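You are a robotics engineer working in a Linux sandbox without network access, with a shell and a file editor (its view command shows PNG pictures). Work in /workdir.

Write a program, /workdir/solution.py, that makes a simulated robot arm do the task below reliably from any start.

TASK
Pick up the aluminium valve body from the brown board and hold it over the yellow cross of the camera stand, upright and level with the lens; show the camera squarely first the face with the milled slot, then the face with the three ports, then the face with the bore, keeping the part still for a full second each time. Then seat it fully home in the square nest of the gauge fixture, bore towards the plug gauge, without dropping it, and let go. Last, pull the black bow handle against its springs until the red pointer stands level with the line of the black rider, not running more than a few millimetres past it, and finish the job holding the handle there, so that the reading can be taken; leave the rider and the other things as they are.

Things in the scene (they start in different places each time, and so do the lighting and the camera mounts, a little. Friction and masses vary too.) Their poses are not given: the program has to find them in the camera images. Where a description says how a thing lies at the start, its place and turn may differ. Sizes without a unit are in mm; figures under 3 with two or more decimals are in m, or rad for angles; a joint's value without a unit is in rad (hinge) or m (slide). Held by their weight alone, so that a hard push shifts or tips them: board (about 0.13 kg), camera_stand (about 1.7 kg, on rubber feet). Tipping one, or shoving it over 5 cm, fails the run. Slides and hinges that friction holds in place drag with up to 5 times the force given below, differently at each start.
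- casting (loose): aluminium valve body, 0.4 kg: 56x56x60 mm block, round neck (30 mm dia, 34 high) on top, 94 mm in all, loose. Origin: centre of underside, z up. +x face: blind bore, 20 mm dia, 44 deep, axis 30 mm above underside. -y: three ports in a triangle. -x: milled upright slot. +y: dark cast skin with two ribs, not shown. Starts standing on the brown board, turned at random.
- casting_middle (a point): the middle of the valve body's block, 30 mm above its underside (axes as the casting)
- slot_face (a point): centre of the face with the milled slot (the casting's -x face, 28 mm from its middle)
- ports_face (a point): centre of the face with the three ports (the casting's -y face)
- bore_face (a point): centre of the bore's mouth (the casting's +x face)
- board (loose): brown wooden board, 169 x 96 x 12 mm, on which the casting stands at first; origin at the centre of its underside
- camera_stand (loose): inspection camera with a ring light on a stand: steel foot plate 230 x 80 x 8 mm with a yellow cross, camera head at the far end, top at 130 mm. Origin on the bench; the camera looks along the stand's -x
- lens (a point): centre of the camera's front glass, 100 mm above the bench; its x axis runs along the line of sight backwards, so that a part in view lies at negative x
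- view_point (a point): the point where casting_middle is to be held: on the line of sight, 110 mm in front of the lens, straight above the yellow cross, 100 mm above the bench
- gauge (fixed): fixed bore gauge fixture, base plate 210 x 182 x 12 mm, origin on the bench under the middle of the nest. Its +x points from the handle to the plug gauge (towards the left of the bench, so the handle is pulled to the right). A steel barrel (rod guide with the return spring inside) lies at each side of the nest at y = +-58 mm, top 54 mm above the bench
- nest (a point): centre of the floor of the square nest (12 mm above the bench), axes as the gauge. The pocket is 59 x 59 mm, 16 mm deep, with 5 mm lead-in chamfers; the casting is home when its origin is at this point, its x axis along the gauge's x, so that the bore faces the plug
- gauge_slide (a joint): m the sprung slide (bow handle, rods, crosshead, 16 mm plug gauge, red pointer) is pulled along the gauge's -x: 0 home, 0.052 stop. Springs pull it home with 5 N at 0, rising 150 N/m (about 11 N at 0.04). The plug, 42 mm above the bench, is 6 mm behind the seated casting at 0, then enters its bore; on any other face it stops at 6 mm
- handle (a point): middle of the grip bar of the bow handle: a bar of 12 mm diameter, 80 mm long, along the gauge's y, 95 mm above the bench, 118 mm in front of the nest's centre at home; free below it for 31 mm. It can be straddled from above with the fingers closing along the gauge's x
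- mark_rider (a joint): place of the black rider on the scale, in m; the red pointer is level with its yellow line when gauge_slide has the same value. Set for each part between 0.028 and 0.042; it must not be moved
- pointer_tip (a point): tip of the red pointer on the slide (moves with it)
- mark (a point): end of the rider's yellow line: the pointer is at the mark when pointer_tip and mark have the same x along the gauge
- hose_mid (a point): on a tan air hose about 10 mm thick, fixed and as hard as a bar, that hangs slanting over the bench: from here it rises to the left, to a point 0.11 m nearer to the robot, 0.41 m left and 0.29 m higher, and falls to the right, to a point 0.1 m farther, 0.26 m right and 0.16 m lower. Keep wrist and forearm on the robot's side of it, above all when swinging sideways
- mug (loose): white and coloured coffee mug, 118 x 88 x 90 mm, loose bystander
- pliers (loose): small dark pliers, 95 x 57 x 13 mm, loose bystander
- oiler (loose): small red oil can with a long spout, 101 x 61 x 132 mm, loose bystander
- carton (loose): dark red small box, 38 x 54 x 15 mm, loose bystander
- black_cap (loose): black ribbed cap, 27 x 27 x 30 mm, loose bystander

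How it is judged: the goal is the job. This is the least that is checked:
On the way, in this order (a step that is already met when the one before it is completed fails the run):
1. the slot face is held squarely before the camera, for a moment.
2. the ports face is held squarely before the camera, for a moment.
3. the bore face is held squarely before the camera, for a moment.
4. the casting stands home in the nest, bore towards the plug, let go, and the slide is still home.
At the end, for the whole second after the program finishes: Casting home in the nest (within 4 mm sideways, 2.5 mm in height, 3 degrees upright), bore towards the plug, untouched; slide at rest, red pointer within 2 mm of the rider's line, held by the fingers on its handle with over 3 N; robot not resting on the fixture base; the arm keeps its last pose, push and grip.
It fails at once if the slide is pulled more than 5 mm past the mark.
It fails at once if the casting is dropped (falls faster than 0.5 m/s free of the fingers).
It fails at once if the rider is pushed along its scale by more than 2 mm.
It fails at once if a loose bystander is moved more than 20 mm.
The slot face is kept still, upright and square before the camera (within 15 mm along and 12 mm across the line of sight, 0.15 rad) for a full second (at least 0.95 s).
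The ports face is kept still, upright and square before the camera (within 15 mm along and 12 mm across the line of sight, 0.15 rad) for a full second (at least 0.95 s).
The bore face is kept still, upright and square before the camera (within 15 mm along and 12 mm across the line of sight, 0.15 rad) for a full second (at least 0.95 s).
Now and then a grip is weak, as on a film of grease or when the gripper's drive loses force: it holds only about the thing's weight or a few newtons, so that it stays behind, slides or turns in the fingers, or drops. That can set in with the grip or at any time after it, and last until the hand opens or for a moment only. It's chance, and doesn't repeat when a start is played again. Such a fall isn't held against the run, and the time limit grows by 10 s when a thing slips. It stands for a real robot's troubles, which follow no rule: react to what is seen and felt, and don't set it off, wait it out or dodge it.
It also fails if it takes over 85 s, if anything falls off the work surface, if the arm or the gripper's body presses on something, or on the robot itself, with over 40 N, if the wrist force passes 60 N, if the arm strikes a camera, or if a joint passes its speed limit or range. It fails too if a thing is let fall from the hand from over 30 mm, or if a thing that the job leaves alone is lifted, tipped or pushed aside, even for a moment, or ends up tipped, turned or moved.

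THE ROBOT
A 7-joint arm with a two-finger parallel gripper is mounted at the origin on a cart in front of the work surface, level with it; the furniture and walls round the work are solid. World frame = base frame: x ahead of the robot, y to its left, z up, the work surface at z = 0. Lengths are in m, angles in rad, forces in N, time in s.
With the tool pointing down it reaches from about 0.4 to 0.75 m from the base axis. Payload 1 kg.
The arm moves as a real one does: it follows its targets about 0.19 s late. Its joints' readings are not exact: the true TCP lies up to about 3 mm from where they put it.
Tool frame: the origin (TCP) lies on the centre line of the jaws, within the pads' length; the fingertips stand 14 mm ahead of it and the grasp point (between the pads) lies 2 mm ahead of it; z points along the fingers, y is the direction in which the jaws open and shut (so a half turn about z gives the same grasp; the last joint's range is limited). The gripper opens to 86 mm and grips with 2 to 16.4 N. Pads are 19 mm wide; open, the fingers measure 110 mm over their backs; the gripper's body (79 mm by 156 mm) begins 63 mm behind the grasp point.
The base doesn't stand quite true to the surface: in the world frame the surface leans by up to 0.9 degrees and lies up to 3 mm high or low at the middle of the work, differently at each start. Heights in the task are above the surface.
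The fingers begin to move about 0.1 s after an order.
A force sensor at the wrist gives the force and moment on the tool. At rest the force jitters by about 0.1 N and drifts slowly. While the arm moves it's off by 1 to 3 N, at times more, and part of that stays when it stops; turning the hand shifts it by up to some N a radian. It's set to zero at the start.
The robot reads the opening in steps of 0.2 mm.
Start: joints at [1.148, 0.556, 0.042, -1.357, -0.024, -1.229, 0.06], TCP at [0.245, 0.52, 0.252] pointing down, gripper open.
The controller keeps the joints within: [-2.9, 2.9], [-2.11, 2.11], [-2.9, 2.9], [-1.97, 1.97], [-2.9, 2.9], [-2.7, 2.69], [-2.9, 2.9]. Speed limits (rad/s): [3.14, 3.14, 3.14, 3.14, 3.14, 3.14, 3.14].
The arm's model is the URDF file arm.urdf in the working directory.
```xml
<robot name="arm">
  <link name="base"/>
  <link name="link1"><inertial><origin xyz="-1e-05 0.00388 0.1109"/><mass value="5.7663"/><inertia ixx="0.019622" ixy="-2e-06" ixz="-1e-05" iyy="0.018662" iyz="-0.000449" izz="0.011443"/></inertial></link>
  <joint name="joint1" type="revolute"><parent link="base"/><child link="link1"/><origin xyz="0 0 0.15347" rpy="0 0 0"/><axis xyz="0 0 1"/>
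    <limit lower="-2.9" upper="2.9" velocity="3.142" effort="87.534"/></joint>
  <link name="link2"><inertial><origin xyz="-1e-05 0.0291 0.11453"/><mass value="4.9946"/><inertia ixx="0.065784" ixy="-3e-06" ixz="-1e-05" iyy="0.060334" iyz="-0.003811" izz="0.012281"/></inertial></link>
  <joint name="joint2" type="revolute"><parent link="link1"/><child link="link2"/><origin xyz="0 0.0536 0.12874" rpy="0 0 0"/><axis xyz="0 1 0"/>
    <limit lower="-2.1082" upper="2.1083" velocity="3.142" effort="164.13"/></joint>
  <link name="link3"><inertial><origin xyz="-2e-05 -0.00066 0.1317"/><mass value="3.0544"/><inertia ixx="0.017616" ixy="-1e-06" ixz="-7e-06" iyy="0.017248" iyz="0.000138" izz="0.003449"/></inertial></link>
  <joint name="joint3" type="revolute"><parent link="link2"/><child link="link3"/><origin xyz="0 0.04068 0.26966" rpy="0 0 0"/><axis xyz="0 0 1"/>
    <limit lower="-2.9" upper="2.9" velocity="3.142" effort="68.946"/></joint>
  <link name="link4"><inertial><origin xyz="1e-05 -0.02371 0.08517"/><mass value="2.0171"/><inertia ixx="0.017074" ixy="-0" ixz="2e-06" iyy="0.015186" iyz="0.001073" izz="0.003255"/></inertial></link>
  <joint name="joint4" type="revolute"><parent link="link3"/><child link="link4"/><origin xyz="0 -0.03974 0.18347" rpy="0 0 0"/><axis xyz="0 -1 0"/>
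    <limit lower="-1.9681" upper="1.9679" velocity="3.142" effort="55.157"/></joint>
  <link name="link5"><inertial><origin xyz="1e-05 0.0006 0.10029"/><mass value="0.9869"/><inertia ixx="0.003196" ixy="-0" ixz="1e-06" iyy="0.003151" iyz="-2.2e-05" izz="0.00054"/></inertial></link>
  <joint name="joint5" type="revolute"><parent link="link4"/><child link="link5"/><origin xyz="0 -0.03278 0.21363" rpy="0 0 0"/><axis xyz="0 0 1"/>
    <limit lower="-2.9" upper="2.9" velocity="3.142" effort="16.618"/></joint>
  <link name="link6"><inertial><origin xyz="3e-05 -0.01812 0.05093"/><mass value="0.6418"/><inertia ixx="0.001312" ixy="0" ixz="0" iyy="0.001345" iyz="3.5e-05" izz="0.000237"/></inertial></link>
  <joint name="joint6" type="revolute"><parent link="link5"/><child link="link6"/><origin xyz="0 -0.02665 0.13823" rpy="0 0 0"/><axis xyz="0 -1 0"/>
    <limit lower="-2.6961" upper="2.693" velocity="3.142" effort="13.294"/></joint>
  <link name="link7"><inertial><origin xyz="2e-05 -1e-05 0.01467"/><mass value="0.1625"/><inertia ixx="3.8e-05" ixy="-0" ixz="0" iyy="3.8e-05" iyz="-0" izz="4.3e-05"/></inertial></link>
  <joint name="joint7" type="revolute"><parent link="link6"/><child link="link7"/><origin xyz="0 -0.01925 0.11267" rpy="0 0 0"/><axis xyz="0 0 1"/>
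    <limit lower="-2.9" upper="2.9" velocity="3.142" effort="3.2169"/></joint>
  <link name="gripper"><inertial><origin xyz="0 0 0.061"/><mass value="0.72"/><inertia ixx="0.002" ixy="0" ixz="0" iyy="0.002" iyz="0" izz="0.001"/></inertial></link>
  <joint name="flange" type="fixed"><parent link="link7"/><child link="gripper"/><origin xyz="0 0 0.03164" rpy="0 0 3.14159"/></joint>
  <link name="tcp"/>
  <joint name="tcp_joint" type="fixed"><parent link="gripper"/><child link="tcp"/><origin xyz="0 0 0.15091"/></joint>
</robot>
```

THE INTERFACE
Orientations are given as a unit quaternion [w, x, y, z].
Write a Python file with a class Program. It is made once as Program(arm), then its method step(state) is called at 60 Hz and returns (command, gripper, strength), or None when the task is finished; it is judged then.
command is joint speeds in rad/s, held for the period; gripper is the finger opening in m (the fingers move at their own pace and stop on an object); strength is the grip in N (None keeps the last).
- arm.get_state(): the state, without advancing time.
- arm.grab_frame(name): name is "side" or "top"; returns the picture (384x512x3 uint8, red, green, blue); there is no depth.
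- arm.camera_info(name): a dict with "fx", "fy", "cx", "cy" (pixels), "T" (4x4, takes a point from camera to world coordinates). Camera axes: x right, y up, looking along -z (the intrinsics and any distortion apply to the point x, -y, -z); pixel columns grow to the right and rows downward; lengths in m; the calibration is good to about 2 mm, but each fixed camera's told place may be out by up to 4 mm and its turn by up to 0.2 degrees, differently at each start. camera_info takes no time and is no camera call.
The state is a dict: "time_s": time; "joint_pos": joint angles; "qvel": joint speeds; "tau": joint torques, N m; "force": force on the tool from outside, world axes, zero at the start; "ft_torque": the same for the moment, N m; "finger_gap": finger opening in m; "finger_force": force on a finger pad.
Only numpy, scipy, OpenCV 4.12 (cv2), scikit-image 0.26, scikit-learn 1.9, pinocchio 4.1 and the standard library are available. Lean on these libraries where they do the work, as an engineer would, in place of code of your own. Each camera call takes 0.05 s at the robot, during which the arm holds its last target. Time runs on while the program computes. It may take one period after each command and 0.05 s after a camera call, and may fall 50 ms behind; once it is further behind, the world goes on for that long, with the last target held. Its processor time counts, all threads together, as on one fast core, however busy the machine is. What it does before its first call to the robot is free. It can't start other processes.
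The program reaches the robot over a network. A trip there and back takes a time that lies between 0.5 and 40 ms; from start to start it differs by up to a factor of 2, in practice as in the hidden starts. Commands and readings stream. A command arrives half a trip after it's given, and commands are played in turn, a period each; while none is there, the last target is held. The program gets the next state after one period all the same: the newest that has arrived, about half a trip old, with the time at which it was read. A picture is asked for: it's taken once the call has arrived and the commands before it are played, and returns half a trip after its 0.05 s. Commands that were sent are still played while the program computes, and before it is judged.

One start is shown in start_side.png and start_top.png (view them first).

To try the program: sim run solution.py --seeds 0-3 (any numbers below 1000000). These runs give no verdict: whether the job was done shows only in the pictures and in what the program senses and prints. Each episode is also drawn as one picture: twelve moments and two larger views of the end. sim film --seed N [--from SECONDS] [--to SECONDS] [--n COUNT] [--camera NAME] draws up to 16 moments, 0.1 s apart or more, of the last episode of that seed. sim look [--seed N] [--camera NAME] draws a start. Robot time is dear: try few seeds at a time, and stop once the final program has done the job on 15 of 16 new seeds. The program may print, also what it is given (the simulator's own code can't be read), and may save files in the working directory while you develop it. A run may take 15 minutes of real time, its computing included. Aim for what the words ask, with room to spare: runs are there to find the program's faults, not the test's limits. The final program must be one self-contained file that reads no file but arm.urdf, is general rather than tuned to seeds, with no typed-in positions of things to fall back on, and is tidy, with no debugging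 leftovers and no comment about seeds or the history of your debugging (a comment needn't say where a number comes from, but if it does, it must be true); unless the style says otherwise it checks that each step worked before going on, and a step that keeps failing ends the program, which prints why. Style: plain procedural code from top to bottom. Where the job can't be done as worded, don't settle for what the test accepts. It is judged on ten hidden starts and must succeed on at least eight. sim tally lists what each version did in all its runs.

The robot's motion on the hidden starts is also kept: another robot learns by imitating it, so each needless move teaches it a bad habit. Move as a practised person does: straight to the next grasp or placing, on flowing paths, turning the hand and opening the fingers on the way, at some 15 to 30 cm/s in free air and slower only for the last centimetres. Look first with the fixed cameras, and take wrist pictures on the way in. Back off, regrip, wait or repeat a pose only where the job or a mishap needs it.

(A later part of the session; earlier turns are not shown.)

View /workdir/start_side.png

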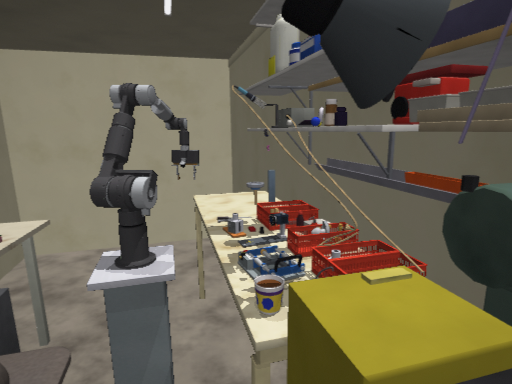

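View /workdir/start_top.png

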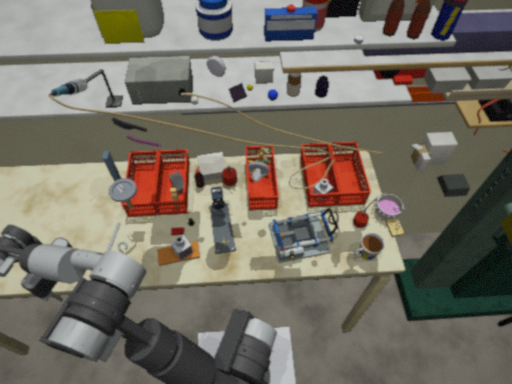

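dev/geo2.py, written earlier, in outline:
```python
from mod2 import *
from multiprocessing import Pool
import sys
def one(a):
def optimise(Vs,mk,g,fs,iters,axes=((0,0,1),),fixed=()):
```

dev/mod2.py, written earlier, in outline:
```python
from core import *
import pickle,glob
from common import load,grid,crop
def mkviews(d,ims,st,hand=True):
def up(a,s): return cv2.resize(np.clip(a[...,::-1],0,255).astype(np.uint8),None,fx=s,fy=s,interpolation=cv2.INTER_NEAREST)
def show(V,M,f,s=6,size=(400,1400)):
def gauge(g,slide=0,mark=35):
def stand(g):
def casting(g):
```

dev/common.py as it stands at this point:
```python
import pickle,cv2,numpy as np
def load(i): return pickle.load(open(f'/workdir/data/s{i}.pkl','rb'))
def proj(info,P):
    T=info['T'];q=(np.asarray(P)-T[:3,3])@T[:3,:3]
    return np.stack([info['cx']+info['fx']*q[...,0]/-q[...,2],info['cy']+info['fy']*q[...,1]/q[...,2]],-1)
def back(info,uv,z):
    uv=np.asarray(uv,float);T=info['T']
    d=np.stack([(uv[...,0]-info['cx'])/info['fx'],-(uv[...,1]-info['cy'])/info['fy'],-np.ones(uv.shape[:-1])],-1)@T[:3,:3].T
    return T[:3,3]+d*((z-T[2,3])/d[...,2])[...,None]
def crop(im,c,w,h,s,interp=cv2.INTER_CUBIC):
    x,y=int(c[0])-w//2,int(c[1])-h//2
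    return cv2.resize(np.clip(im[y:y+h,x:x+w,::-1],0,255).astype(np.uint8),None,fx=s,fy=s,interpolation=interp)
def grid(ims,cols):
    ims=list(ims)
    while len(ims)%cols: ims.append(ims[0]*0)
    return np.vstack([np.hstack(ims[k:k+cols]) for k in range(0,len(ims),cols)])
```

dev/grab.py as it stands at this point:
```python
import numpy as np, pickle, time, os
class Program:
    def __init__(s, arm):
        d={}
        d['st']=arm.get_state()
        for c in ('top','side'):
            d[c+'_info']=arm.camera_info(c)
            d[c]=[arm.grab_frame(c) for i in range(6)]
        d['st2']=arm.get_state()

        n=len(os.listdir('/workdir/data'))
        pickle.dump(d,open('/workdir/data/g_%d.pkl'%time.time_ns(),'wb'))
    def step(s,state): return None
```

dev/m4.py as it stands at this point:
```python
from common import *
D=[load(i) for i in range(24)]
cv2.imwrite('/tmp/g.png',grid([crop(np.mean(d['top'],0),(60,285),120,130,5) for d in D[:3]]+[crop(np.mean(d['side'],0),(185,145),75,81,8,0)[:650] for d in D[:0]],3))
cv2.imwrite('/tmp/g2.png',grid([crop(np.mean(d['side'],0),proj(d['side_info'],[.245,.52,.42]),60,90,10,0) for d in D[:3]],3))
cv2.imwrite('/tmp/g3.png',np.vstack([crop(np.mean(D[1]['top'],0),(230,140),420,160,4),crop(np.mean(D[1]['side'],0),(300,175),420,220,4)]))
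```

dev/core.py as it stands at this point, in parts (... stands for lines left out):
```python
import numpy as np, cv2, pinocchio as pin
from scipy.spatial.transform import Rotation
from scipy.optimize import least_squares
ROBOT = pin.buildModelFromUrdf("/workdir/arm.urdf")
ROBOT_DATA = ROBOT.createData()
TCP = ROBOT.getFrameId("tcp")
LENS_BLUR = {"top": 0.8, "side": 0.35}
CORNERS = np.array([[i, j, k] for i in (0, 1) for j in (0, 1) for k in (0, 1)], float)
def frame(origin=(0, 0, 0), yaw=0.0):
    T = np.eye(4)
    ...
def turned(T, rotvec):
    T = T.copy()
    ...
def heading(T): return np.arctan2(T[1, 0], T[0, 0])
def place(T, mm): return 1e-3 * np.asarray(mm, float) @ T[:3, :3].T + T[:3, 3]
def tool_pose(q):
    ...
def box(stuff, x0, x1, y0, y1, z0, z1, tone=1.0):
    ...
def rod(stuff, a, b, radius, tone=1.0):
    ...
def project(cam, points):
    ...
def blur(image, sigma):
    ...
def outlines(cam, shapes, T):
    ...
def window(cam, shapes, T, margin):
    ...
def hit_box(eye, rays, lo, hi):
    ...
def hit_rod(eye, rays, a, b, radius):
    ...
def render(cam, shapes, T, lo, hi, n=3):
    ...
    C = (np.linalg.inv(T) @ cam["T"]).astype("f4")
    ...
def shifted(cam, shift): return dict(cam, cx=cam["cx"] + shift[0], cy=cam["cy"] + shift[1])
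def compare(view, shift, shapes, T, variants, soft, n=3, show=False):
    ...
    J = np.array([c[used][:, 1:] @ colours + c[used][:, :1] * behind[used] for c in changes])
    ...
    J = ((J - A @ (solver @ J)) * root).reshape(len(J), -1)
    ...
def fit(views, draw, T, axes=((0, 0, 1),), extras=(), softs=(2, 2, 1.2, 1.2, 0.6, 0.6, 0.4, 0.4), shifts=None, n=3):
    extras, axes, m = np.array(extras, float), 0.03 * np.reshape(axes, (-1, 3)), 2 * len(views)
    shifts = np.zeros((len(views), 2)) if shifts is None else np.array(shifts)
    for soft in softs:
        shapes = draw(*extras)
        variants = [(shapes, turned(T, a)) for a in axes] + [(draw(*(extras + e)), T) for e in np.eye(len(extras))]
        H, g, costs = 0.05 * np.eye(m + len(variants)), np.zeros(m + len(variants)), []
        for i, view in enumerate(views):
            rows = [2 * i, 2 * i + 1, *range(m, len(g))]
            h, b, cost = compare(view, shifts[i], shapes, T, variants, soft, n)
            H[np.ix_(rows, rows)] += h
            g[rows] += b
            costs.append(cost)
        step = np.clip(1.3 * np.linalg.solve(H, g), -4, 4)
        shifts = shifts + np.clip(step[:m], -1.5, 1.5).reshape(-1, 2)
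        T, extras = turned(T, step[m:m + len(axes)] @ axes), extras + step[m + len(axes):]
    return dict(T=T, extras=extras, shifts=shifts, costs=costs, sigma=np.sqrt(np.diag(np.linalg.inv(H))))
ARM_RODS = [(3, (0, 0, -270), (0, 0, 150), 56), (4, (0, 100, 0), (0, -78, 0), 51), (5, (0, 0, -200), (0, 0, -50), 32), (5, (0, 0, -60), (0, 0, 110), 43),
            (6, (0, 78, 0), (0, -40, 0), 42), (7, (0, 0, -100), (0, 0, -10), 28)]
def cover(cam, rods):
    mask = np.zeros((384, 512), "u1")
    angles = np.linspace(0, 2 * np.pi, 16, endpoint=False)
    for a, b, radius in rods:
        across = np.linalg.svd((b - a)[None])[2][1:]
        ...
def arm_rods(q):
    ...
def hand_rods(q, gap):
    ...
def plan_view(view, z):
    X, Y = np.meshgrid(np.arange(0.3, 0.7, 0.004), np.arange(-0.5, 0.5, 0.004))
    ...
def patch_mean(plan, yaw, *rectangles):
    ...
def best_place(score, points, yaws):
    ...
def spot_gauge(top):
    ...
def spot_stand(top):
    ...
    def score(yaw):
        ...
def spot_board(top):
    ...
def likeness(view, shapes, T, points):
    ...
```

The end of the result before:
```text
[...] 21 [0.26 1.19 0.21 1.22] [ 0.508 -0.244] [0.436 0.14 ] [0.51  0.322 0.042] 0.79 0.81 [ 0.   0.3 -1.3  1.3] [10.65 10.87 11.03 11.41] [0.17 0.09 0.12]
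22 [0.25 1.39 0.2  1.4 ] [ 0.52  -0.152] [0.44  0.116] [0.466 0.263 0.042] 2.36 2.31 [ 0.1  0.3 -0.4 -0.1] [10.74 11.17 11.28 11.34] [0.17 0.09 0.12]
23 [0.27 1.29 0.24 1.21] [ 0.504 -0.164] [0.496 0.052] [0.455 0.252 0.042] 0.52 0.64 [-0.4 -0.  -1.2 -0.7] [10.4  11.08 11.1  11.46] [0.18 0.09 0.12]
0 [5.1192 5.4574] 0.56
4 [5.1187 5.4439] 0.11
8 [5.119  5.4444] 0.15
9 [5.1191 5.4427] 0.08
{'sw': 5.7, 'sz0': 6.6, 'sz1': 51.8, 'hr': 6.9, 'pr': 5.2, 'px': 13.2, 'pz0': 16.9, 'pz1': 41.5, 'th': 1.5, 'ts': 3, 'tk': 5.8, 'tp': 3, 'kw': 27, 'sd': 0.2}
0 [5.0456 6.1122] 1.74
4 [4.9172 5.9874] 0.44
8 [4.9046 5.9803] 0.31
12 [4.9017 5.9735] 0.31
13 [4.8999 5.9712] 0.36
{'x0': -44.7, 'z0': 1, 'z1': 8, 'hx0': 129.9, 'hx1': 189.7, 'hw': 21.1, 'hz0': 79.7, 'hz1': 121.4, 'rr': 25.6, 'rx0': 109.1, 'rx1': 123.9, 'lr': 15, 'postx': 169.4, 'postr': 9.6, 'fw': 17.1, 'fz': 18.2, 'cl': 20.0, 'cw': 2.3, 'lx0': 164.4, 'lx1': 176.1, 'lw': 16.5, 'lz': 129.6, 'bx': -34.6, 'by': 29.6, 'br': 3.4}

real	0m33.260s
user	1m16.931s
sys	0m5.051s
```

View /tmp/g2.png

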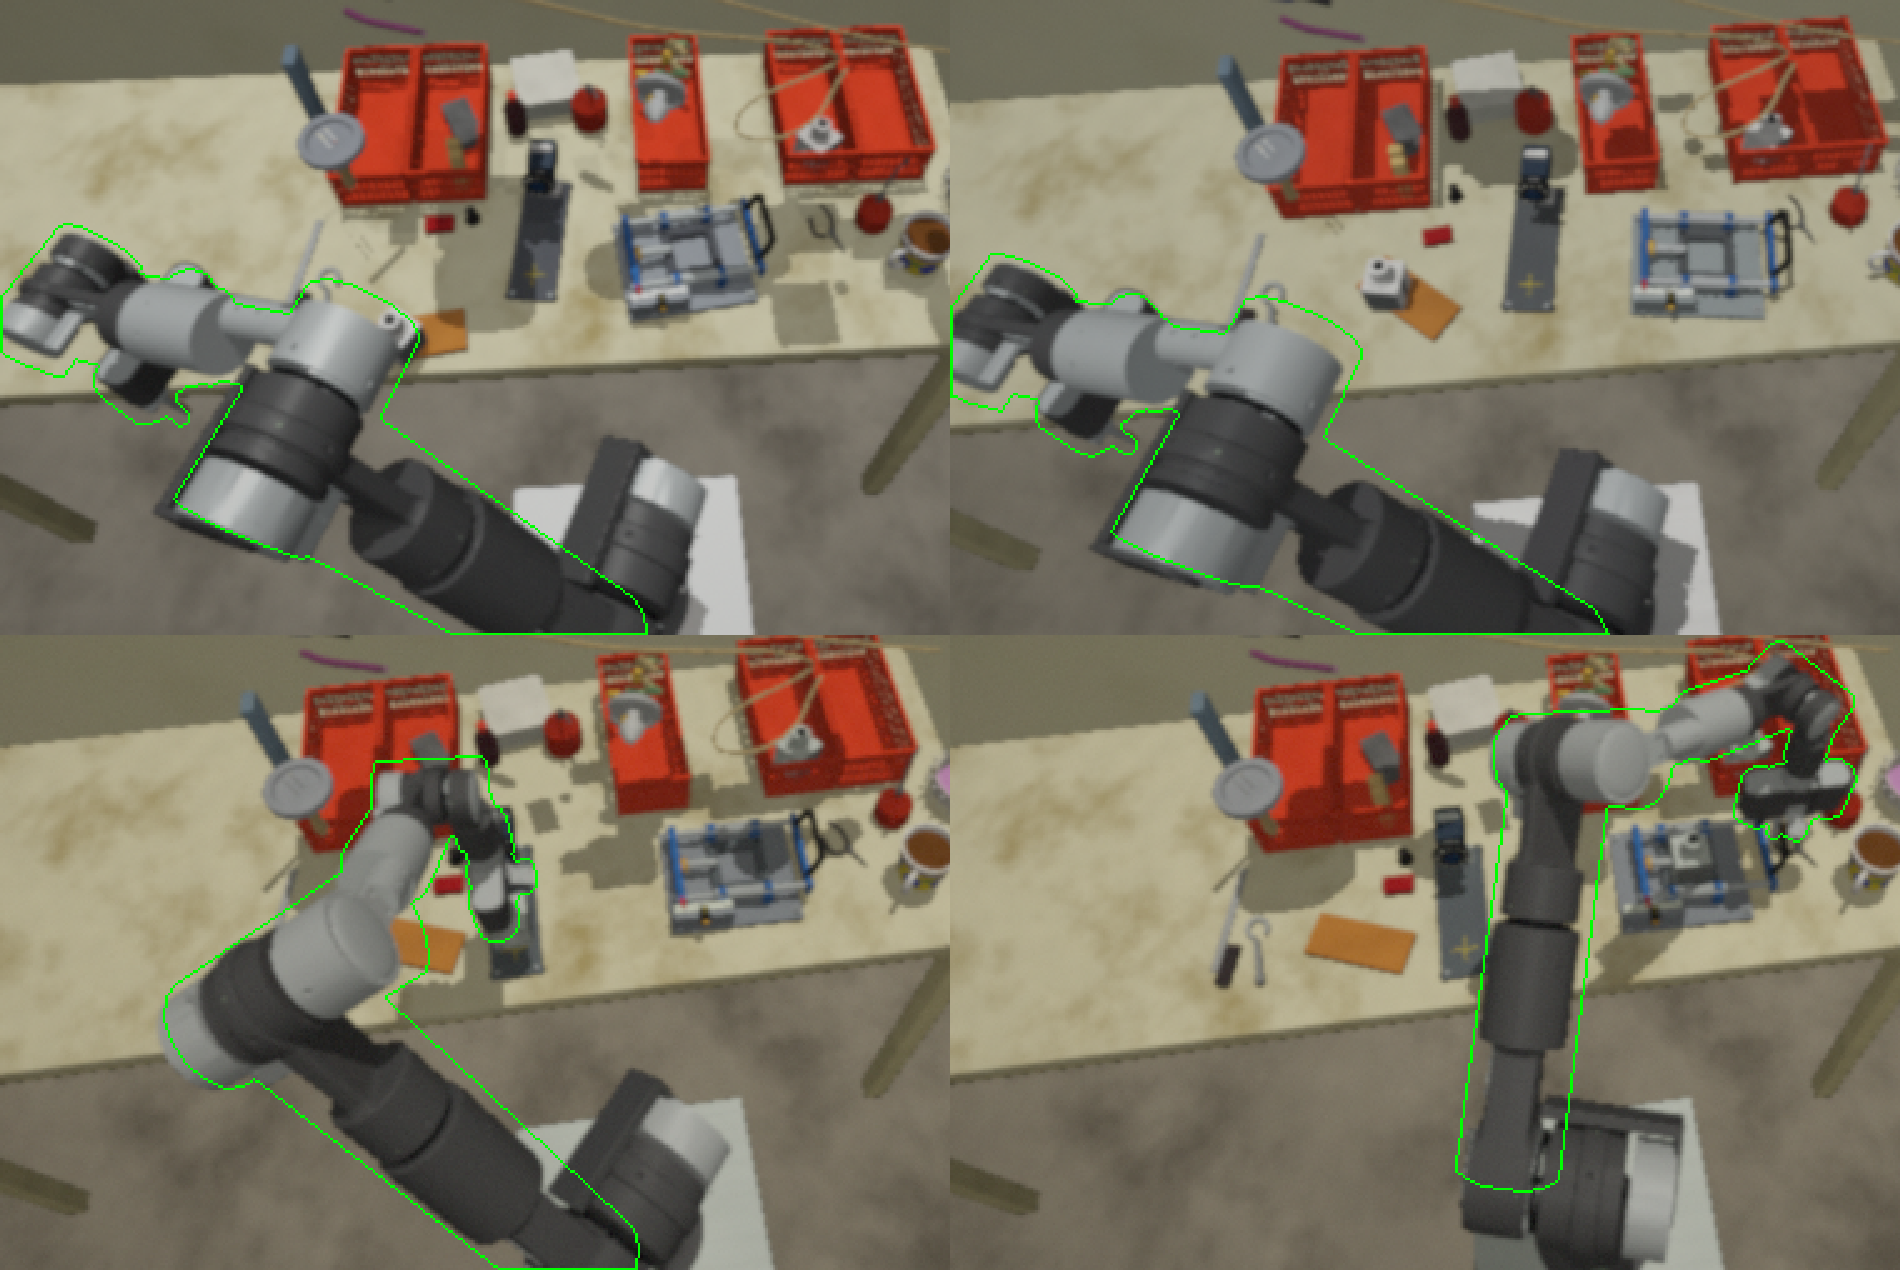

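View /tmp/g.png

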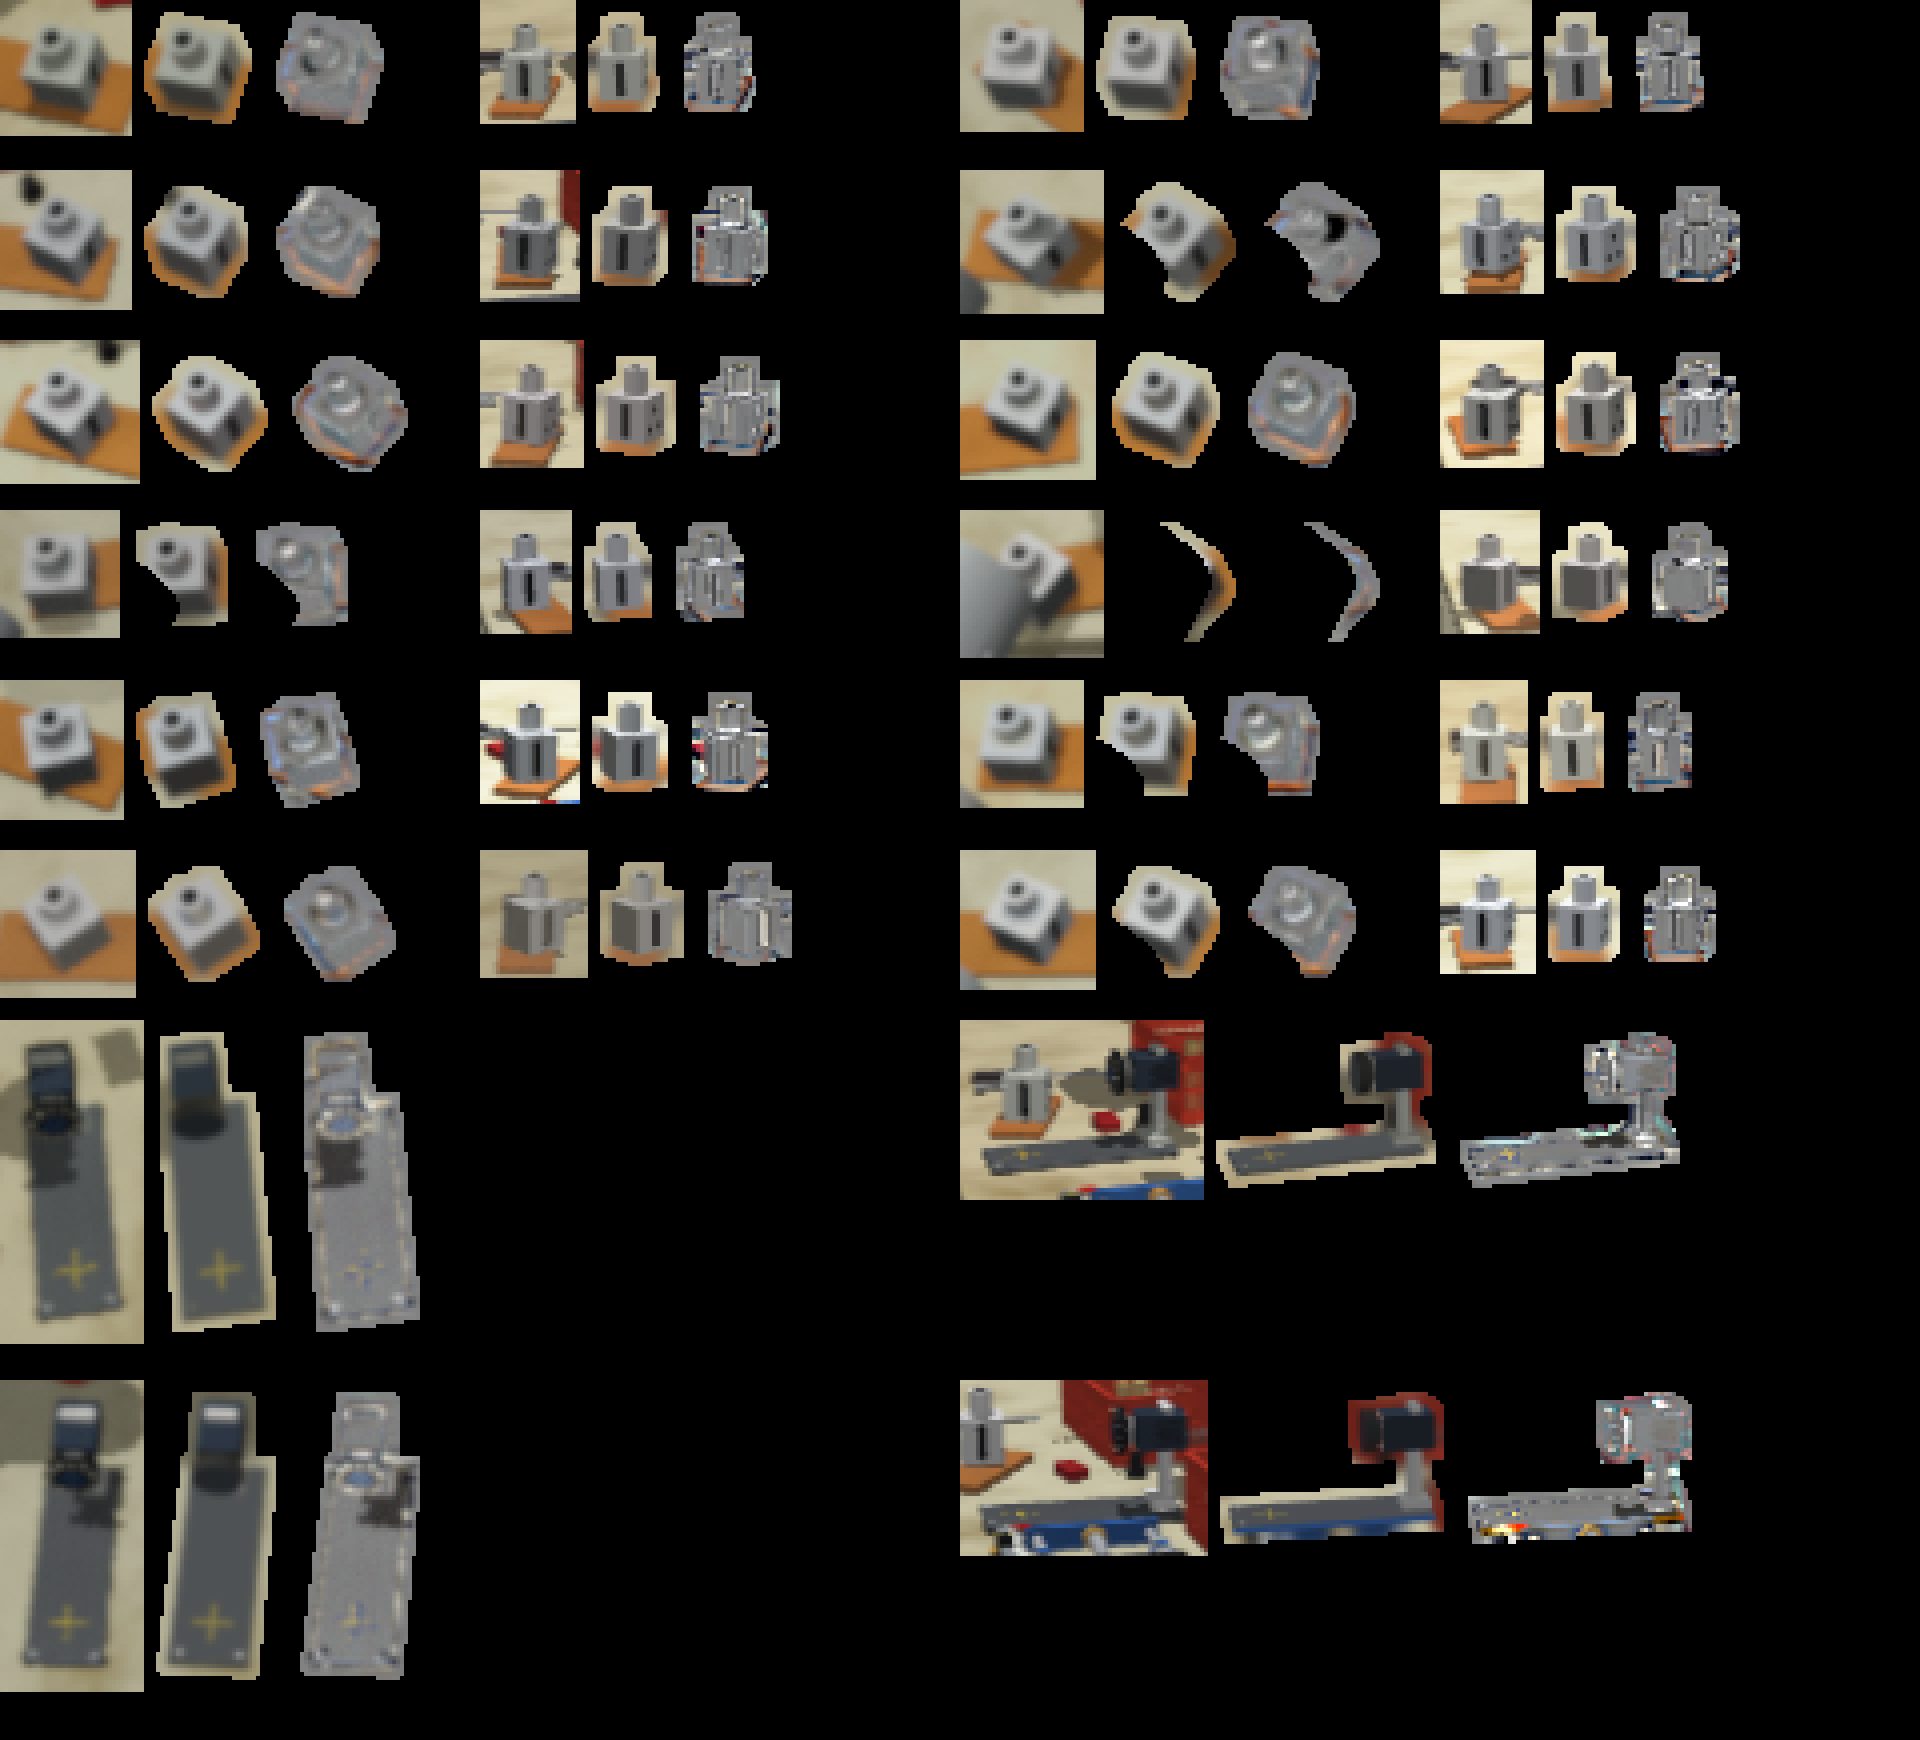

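```bash
cd /workdir && sed -i 's/(4, (0, 100, 0), (0, -78, 0), 51)/(4, (0, 115, 0), (0, 0, 0), 52), (4, (0, 0, 0), (0, -64, 0), 42)/; s/(3, (0, 0, -270), (0, 0, 150), 56)/(3, (0, 0, -270), (0, 0, 110), 52)/; s/(5, (0, 0, -200), (0, 0, -50), 32), (5, (0, 0, -60), (0, 0, 110), 43)/(5, (0, 0, -200), (0, 0, -50), 30), (5, (0, 0, -70), (0, 0, 110), 40)/; s/, (7, (0, 0, -100), (0, 0, -10), 28)\]/]/' dev/core.py && cat > dev/geo4.py <<'E'
from geo2 import *
D=[load(i) for i in range(24)];Vs=[mkviews(d,d,d['st'],False) for d in D];Q=[d['st']['joint_pos'] for d in D]
L,pics,d=pickle.load(open(sorted(glob.glob('logs/x_*'))[-1],'rb'))
Vs+=[mkviews(d,p[2],p[1],False) for p in pics];Q+=[p[1]['joint_pos'] for p in pics]
fs=[fit(V,lambda:hand(H),tool_pose(q),()) for V,q in zip(Vs,Q)]
h,fs=optimise(Vs,hand,H,fs,14,axes=())
pickle.dump((h,fs),open('data/hand.pkl','wb'))
S_=np.array([f['shifts'].ravel() for f in fs]);print(S_.round(2));print(S_[:24].mean(0),S_[:24].std(0))
cv2.imwrite('/tmp/g.png',grid(sum([show(Vs[i],hand(h),fs[i],4,(290,960)) for i in(0,1,24,27,28,29)],[]),2))
E
export OMP_NUM_THREADS=1 OPENBLAS_NUM_THREADS=1; time python3 dev/geo4.py
```

View /tmp/g.png

```text
0 [5.3147 5.1057] 0.73
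4 [5.2544 5.0893] 0.93
8 [5.2394 5.0895] 0.39
12 [5.2339 5.0904] 0.29
13 [5.2336 5.0905] 0.45
{'x': 0.3, 'r': 22.0, 'y': 56.3, 'z0': -136.9, 'z1': -67.0, 'rim': 2.3, 'wr': 24.5, 'wz': -168.4, 'ar': 25.4, 'az': -254.4, 'cx0': -53.1, 'cw': 10.7, 'cz0': -86.3, 'cz1': -57.4}
[[-3.47 -1.7   0.91 -1.57]
 [-1.68 -4.38  0.34 -2.61]
 [-1.22 -2.55  0.67 -1.28]
 [-1.92 -3.61 -0.38 -3.03]
 [-1.47 -1.61 -0.03 -2.62]
 [-1.26 -2.44 -0.41 -2.83]
 [-2.05 -2.64  0.71 -2.21]
 [-1.78 -4.75 -0.96 -2.68]
 [-2.8  -2.25 -0.46 -2.25]
 [-1.89 -2.94  0.71 -1.53]
 [-2.13 -2.92  0.05 -2.62]
 [-2.51 -3.29 -0.68 -2.04]
 [-1.39 -0.74 -0.52 -2.67]
 [-2.03 -3.44  0.09 -2.89]
 [-4.55 -1.54 -0.32 -1.39]
 [-3.6  -2.27  0.33 -1.38]
 [-2.69 -1.36 -0.45 -1.42]
 [-1.33 -1.79 -0.   -2.1 ]
 [-3.05 -2.61 -0.47 -2.74]
 [-3.92 -2.3  -0.05 -1.95]
 [-1.26 -2.33 -0.07 -0.82]
 [-3.47 -4.06 -0.07 -1.45]
 [-1.29 -2.95  0.11 -2.57]
 [-0.42 -3.5  -0.33 -2.59]
 [-1.96 -1.4   0.81 -2.02]
 [-1.96 -1.35  0.85 -2.21]
 [-2.   -1.43  0.9  -2.28]
 [-1.01 -0.96  0.88 -2.55]
 [-1.71 -1.26  0.93 -2.39]
 [-0.95 -0.79  0.91 -2.27]
 [-0.37 -1.32  0.78 -3.34]
 [-0.45 -1.27  0.68 -3.31]
 [-0.11 -1.02  0.75 -3.68]
 [-0.09 -1.21  0.78 -3.71]
 [-0.19 -0.76  0.91 -3.84]]
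[-2.21538628 -2.66362853 -0.05371616 -2.13555647] [1.00873171 0.96014205 0.47034458 0.619669  ]

real	0m22.624s
user	1m4.201s
sys	0m3.988s
```

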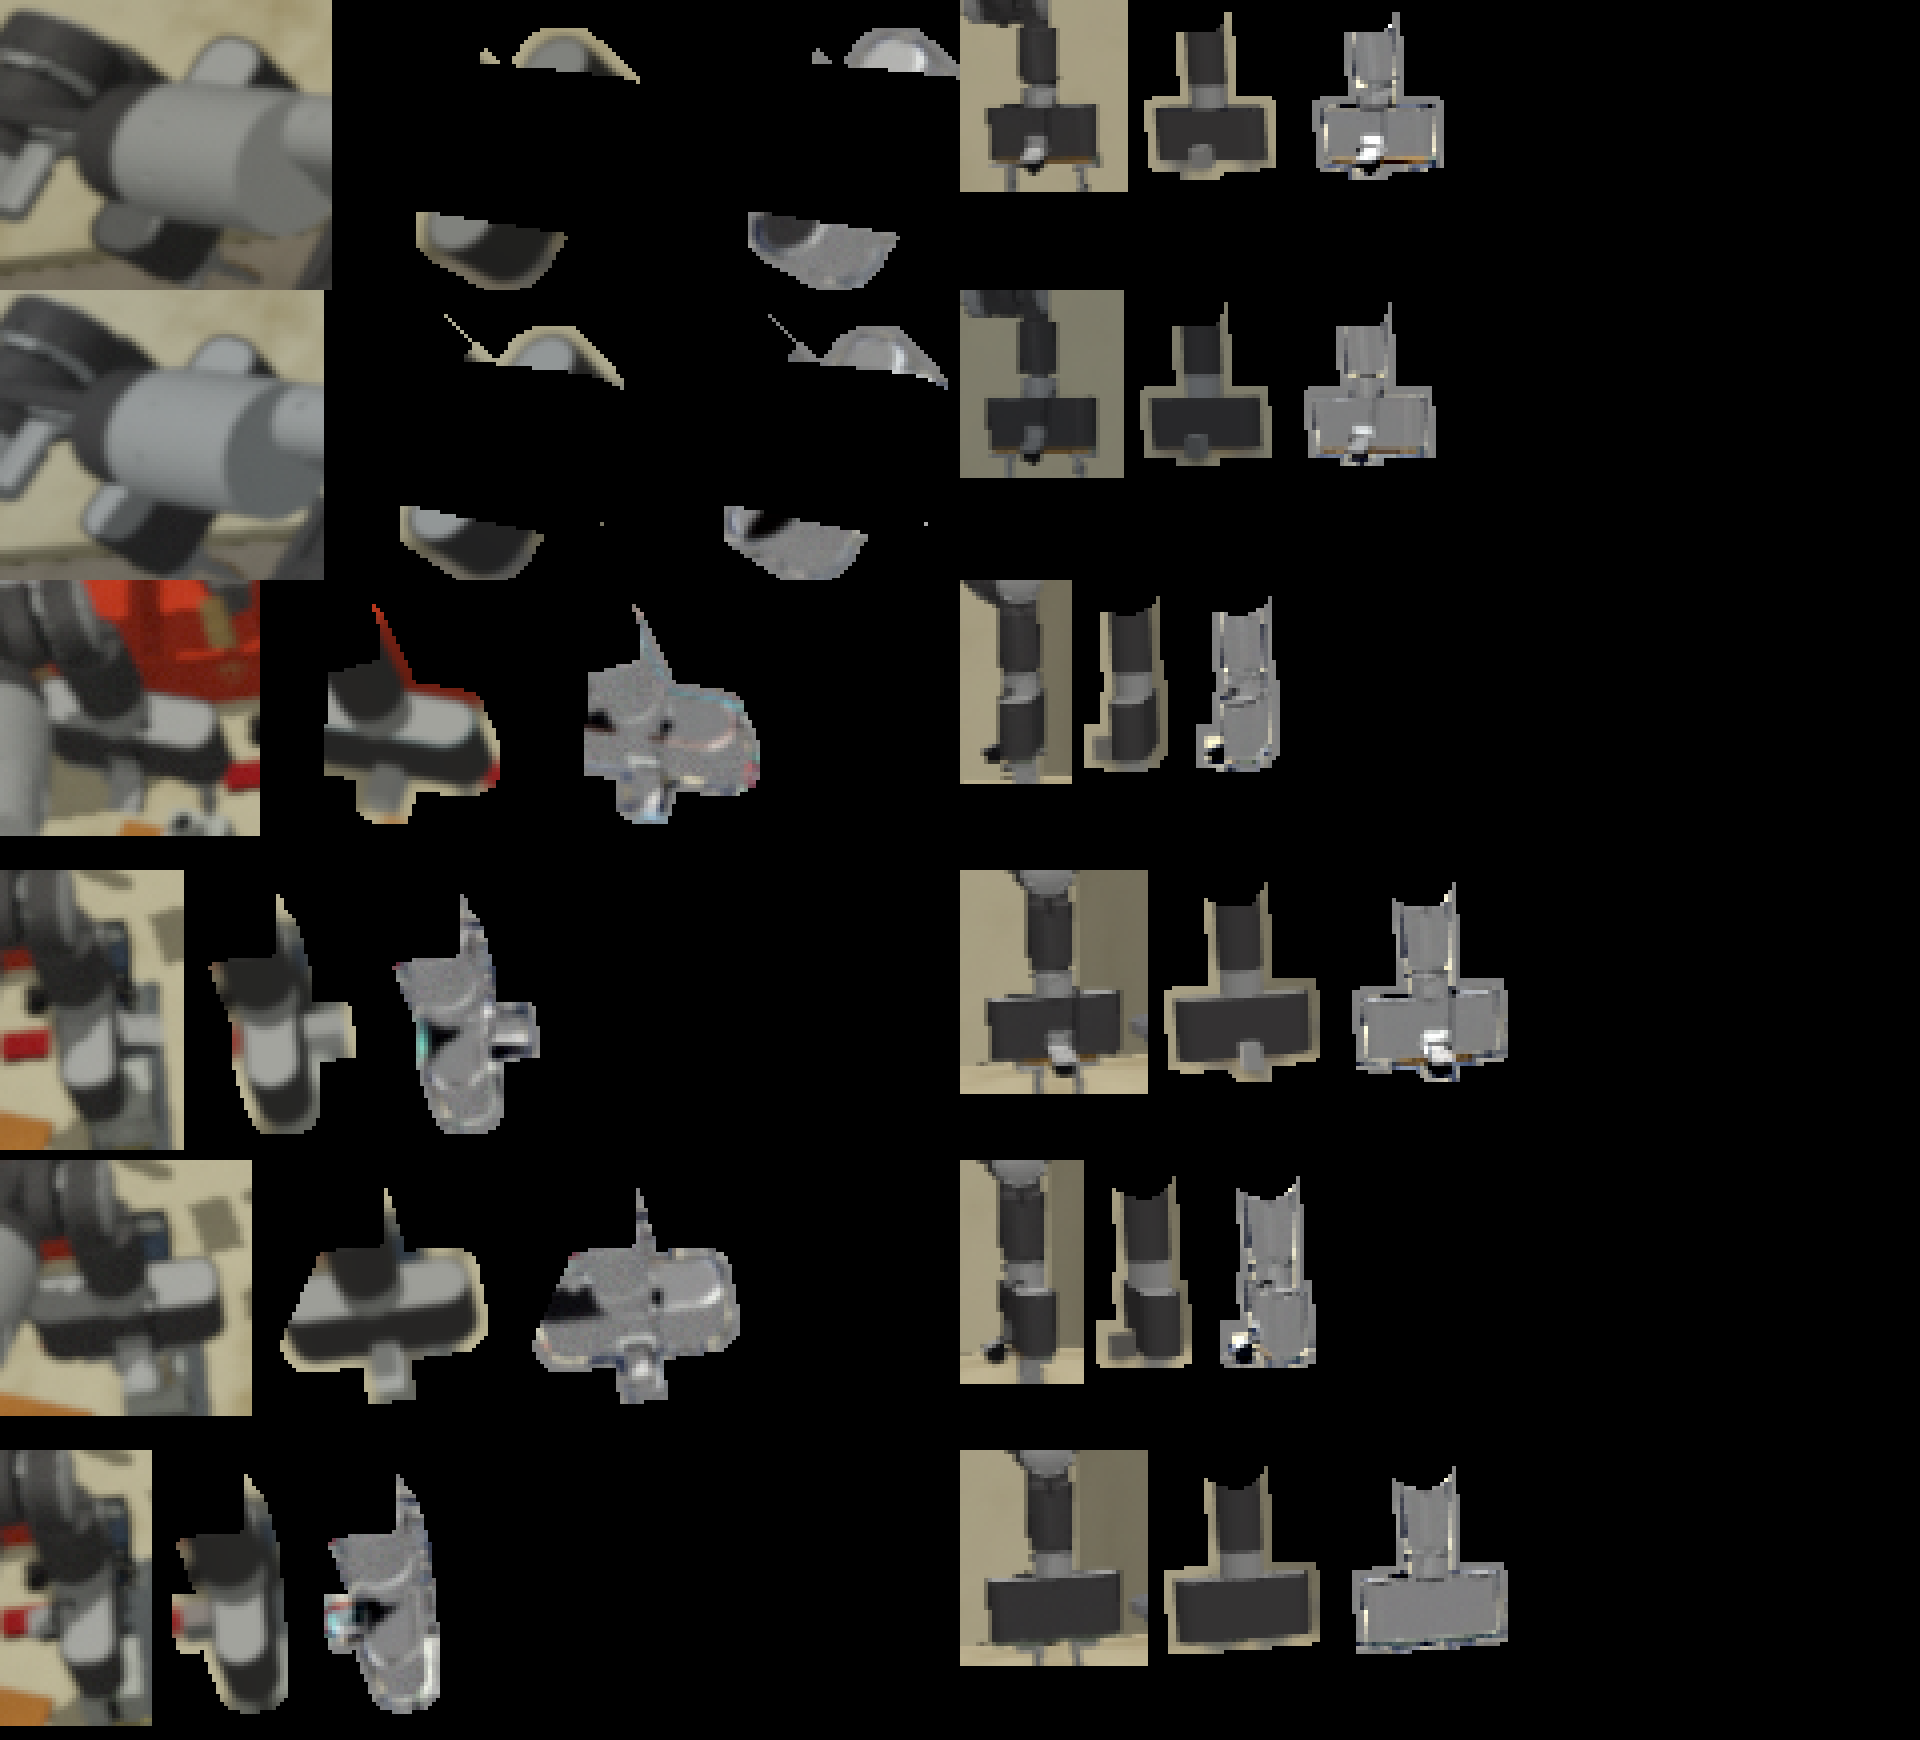

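```bash
cd /workdir && cat > dev/sys.py.txt <<'E'
E
rm dev/sys.py.txt; cat > dev/syst.py <<'E'
from mod2 import *
from common import back
D=[load(i) for i in range(24)]
h,fh=pickle.load(open('data/hand.pkl','rb'));g,fg=pickle.load(open('data/gauge2.pkl','rb'));c,fc,s,fs=pickle.load(open('data/cs.pkl','rb'))
def rays(d,f,off=(0,0,0)):
    p=place(f['T'],off);return [project(d[n+'_info'],p)+x for n,x in zip(('top','side'),f['shifts'])],p
def tri(d,px):
    r=least_squares(lambda p:np.r_[project(d['top_info'],p)-px[0],project(d['side_info'],p)-px[1]],[.5,0,0]);return r.x,r.fun
for name,F,off in(('gauge',fg,(0,0,40)),('stand',fs,(50,0,20)),('cast',fc,(0,0,0)),('hand',fh,(0,0,-100))):
    o=[]
    for d,f in zip(D,F):
        px,p=rays(d,f,off);x,r=tri(d,px);o.append(np.r_[1e3*(x-p),r])
    o=np.array(o);print(name,o.mean(0).round(2),o.std(0).round(2))
d=load(1);t=lambda p:np.array(p)/4+[20,60]-.375;s=lambda p:(np.array(p)-[0,640])/4+[90,65]-.375
for n,a,b in(('dish',(433,522),(645,1136)),('post',(360,378),(710,1085)),('crate',(690,560),(718,1262))): print(n,[x.round(3) for x in tri(d,[t(a),s(b)])])
E
python3 dev/syst.py
```

```text
gauge [-0.34  0.4  -0.63 -0.    0.08  0.06 -0.04] [3.66 1.34 3.58 0.02 0.49 0.4  0.24]
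stand [ 0.74 -0.01  0.06  0.    0.14  0.14 -0.08] [2.84 1.62 3.72 0.02 0.4  0.41 0.24]
cast [-1.85 -0.45  1.45  0.    0.03  0.04 -0.02] [3.48 2.15 4.69 0.02 0.36 0.43 0.24]
hand [ 2.28  0.89 12.84  0.02  0.21  0.37 -0.19] [2.31 3.86 3.89 0.02 0.24 0.42 0.21]
dish [array([0.623, 0.415, 0.225]), array([-0.035,  0.594,  0.75 , -0.537])]
post [array([0.745, 0.475, 0.289]), array([-0.121,  1.078,  1.355, -1.088])]
crate [array([0.655, 0.202, 0.085]), array([-0.009,  0.181,  0.189, -0.132])]
```

```bash
cd /workdir && sed -i 's/range(6)/range(3)/' dev/grab.py && sim run dev/grab.py --seeds 24-63 | grep -c ran; cd data; i=24; for f in $(ls g_*.pkl | sort); do mv $f s$i.pkl; i=$((i+1)); done; cd ..
cat > dev/dish.py <<'E'
from mod2 import *
from common import back
o=[]
for i in (1,2,5,11):
    d=load(i);P=np.array([.623,.415,.225])
    ims=[]
    for c in('top','side'):
        u=project(d[c+'_info'],P);x,y=int(u[0])-25,int(u[1])-25
        im=up(np.mean(d[c],0)[y:y+50,x:x+50],9)
        a=np.linspace(0,6.3,40);uv=(project(d[c+'_info'],P+.046*np.c_[np.cos(a),np.sin(a),0*a])-[x,y]+.5)*9
        cv2.polylines(im,[uv.astype('i4')],False,(0,255,0));ims.append(im)
    o.append(np.vstack(ims))
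cv2.imwrite('/tmp/g.png',np.hstack(o))
E
python3 dev/dish.py
```

View /tmp/g.png

```text
40
```

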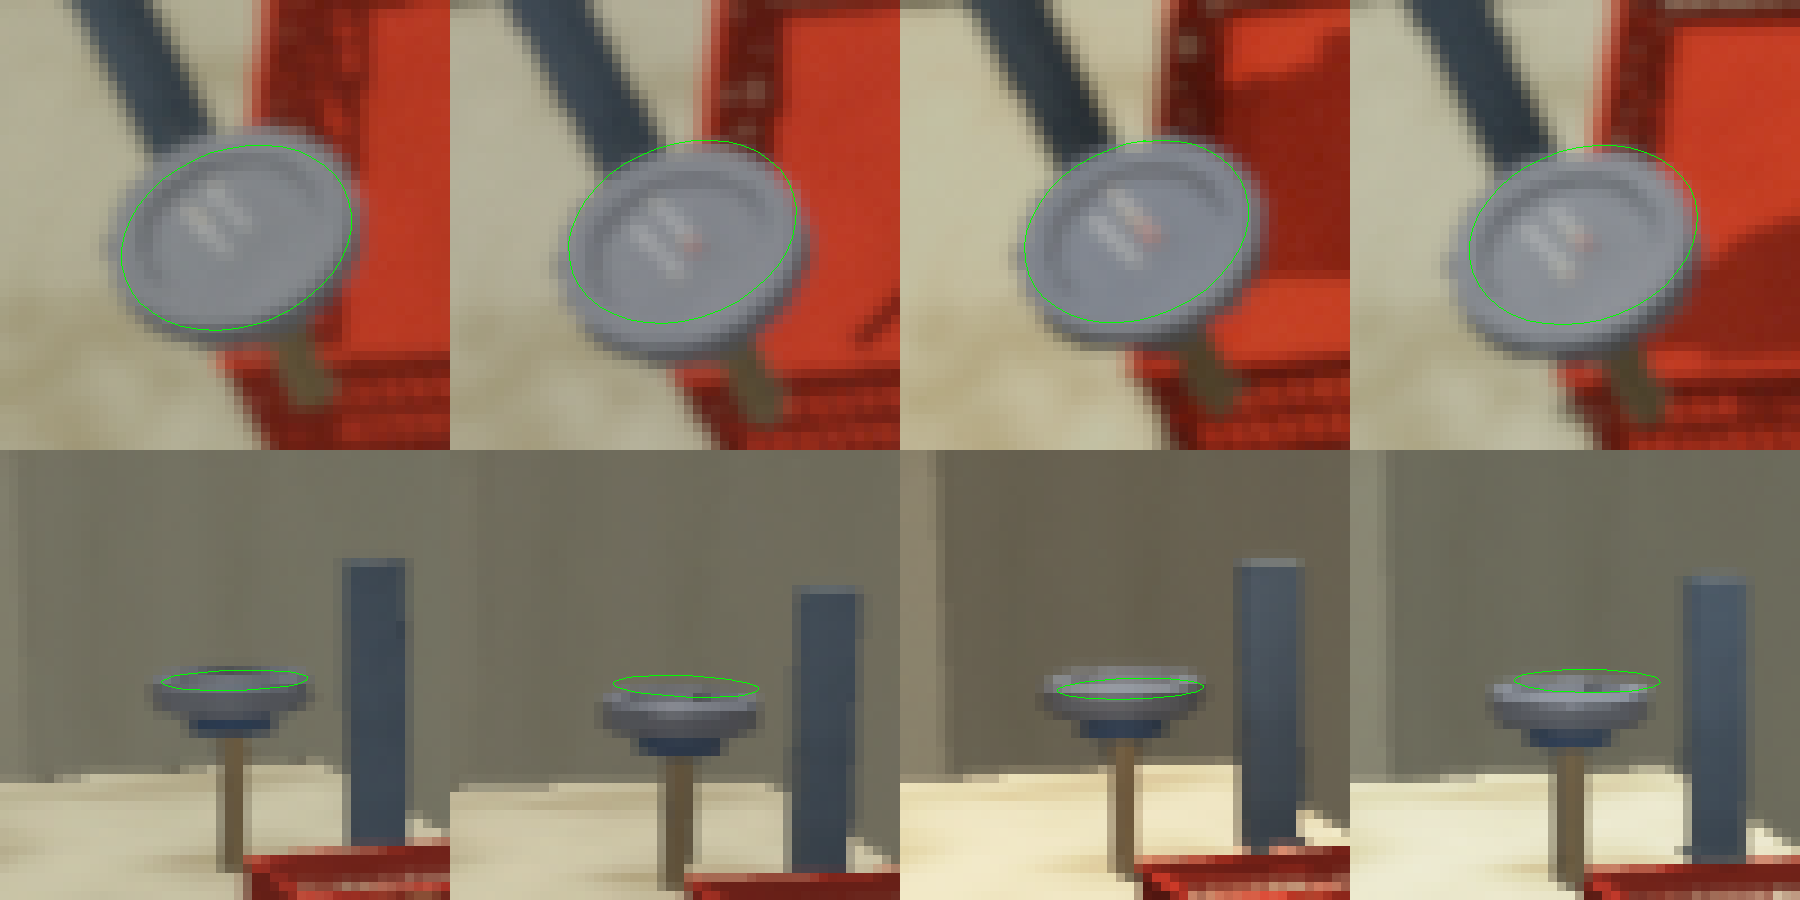

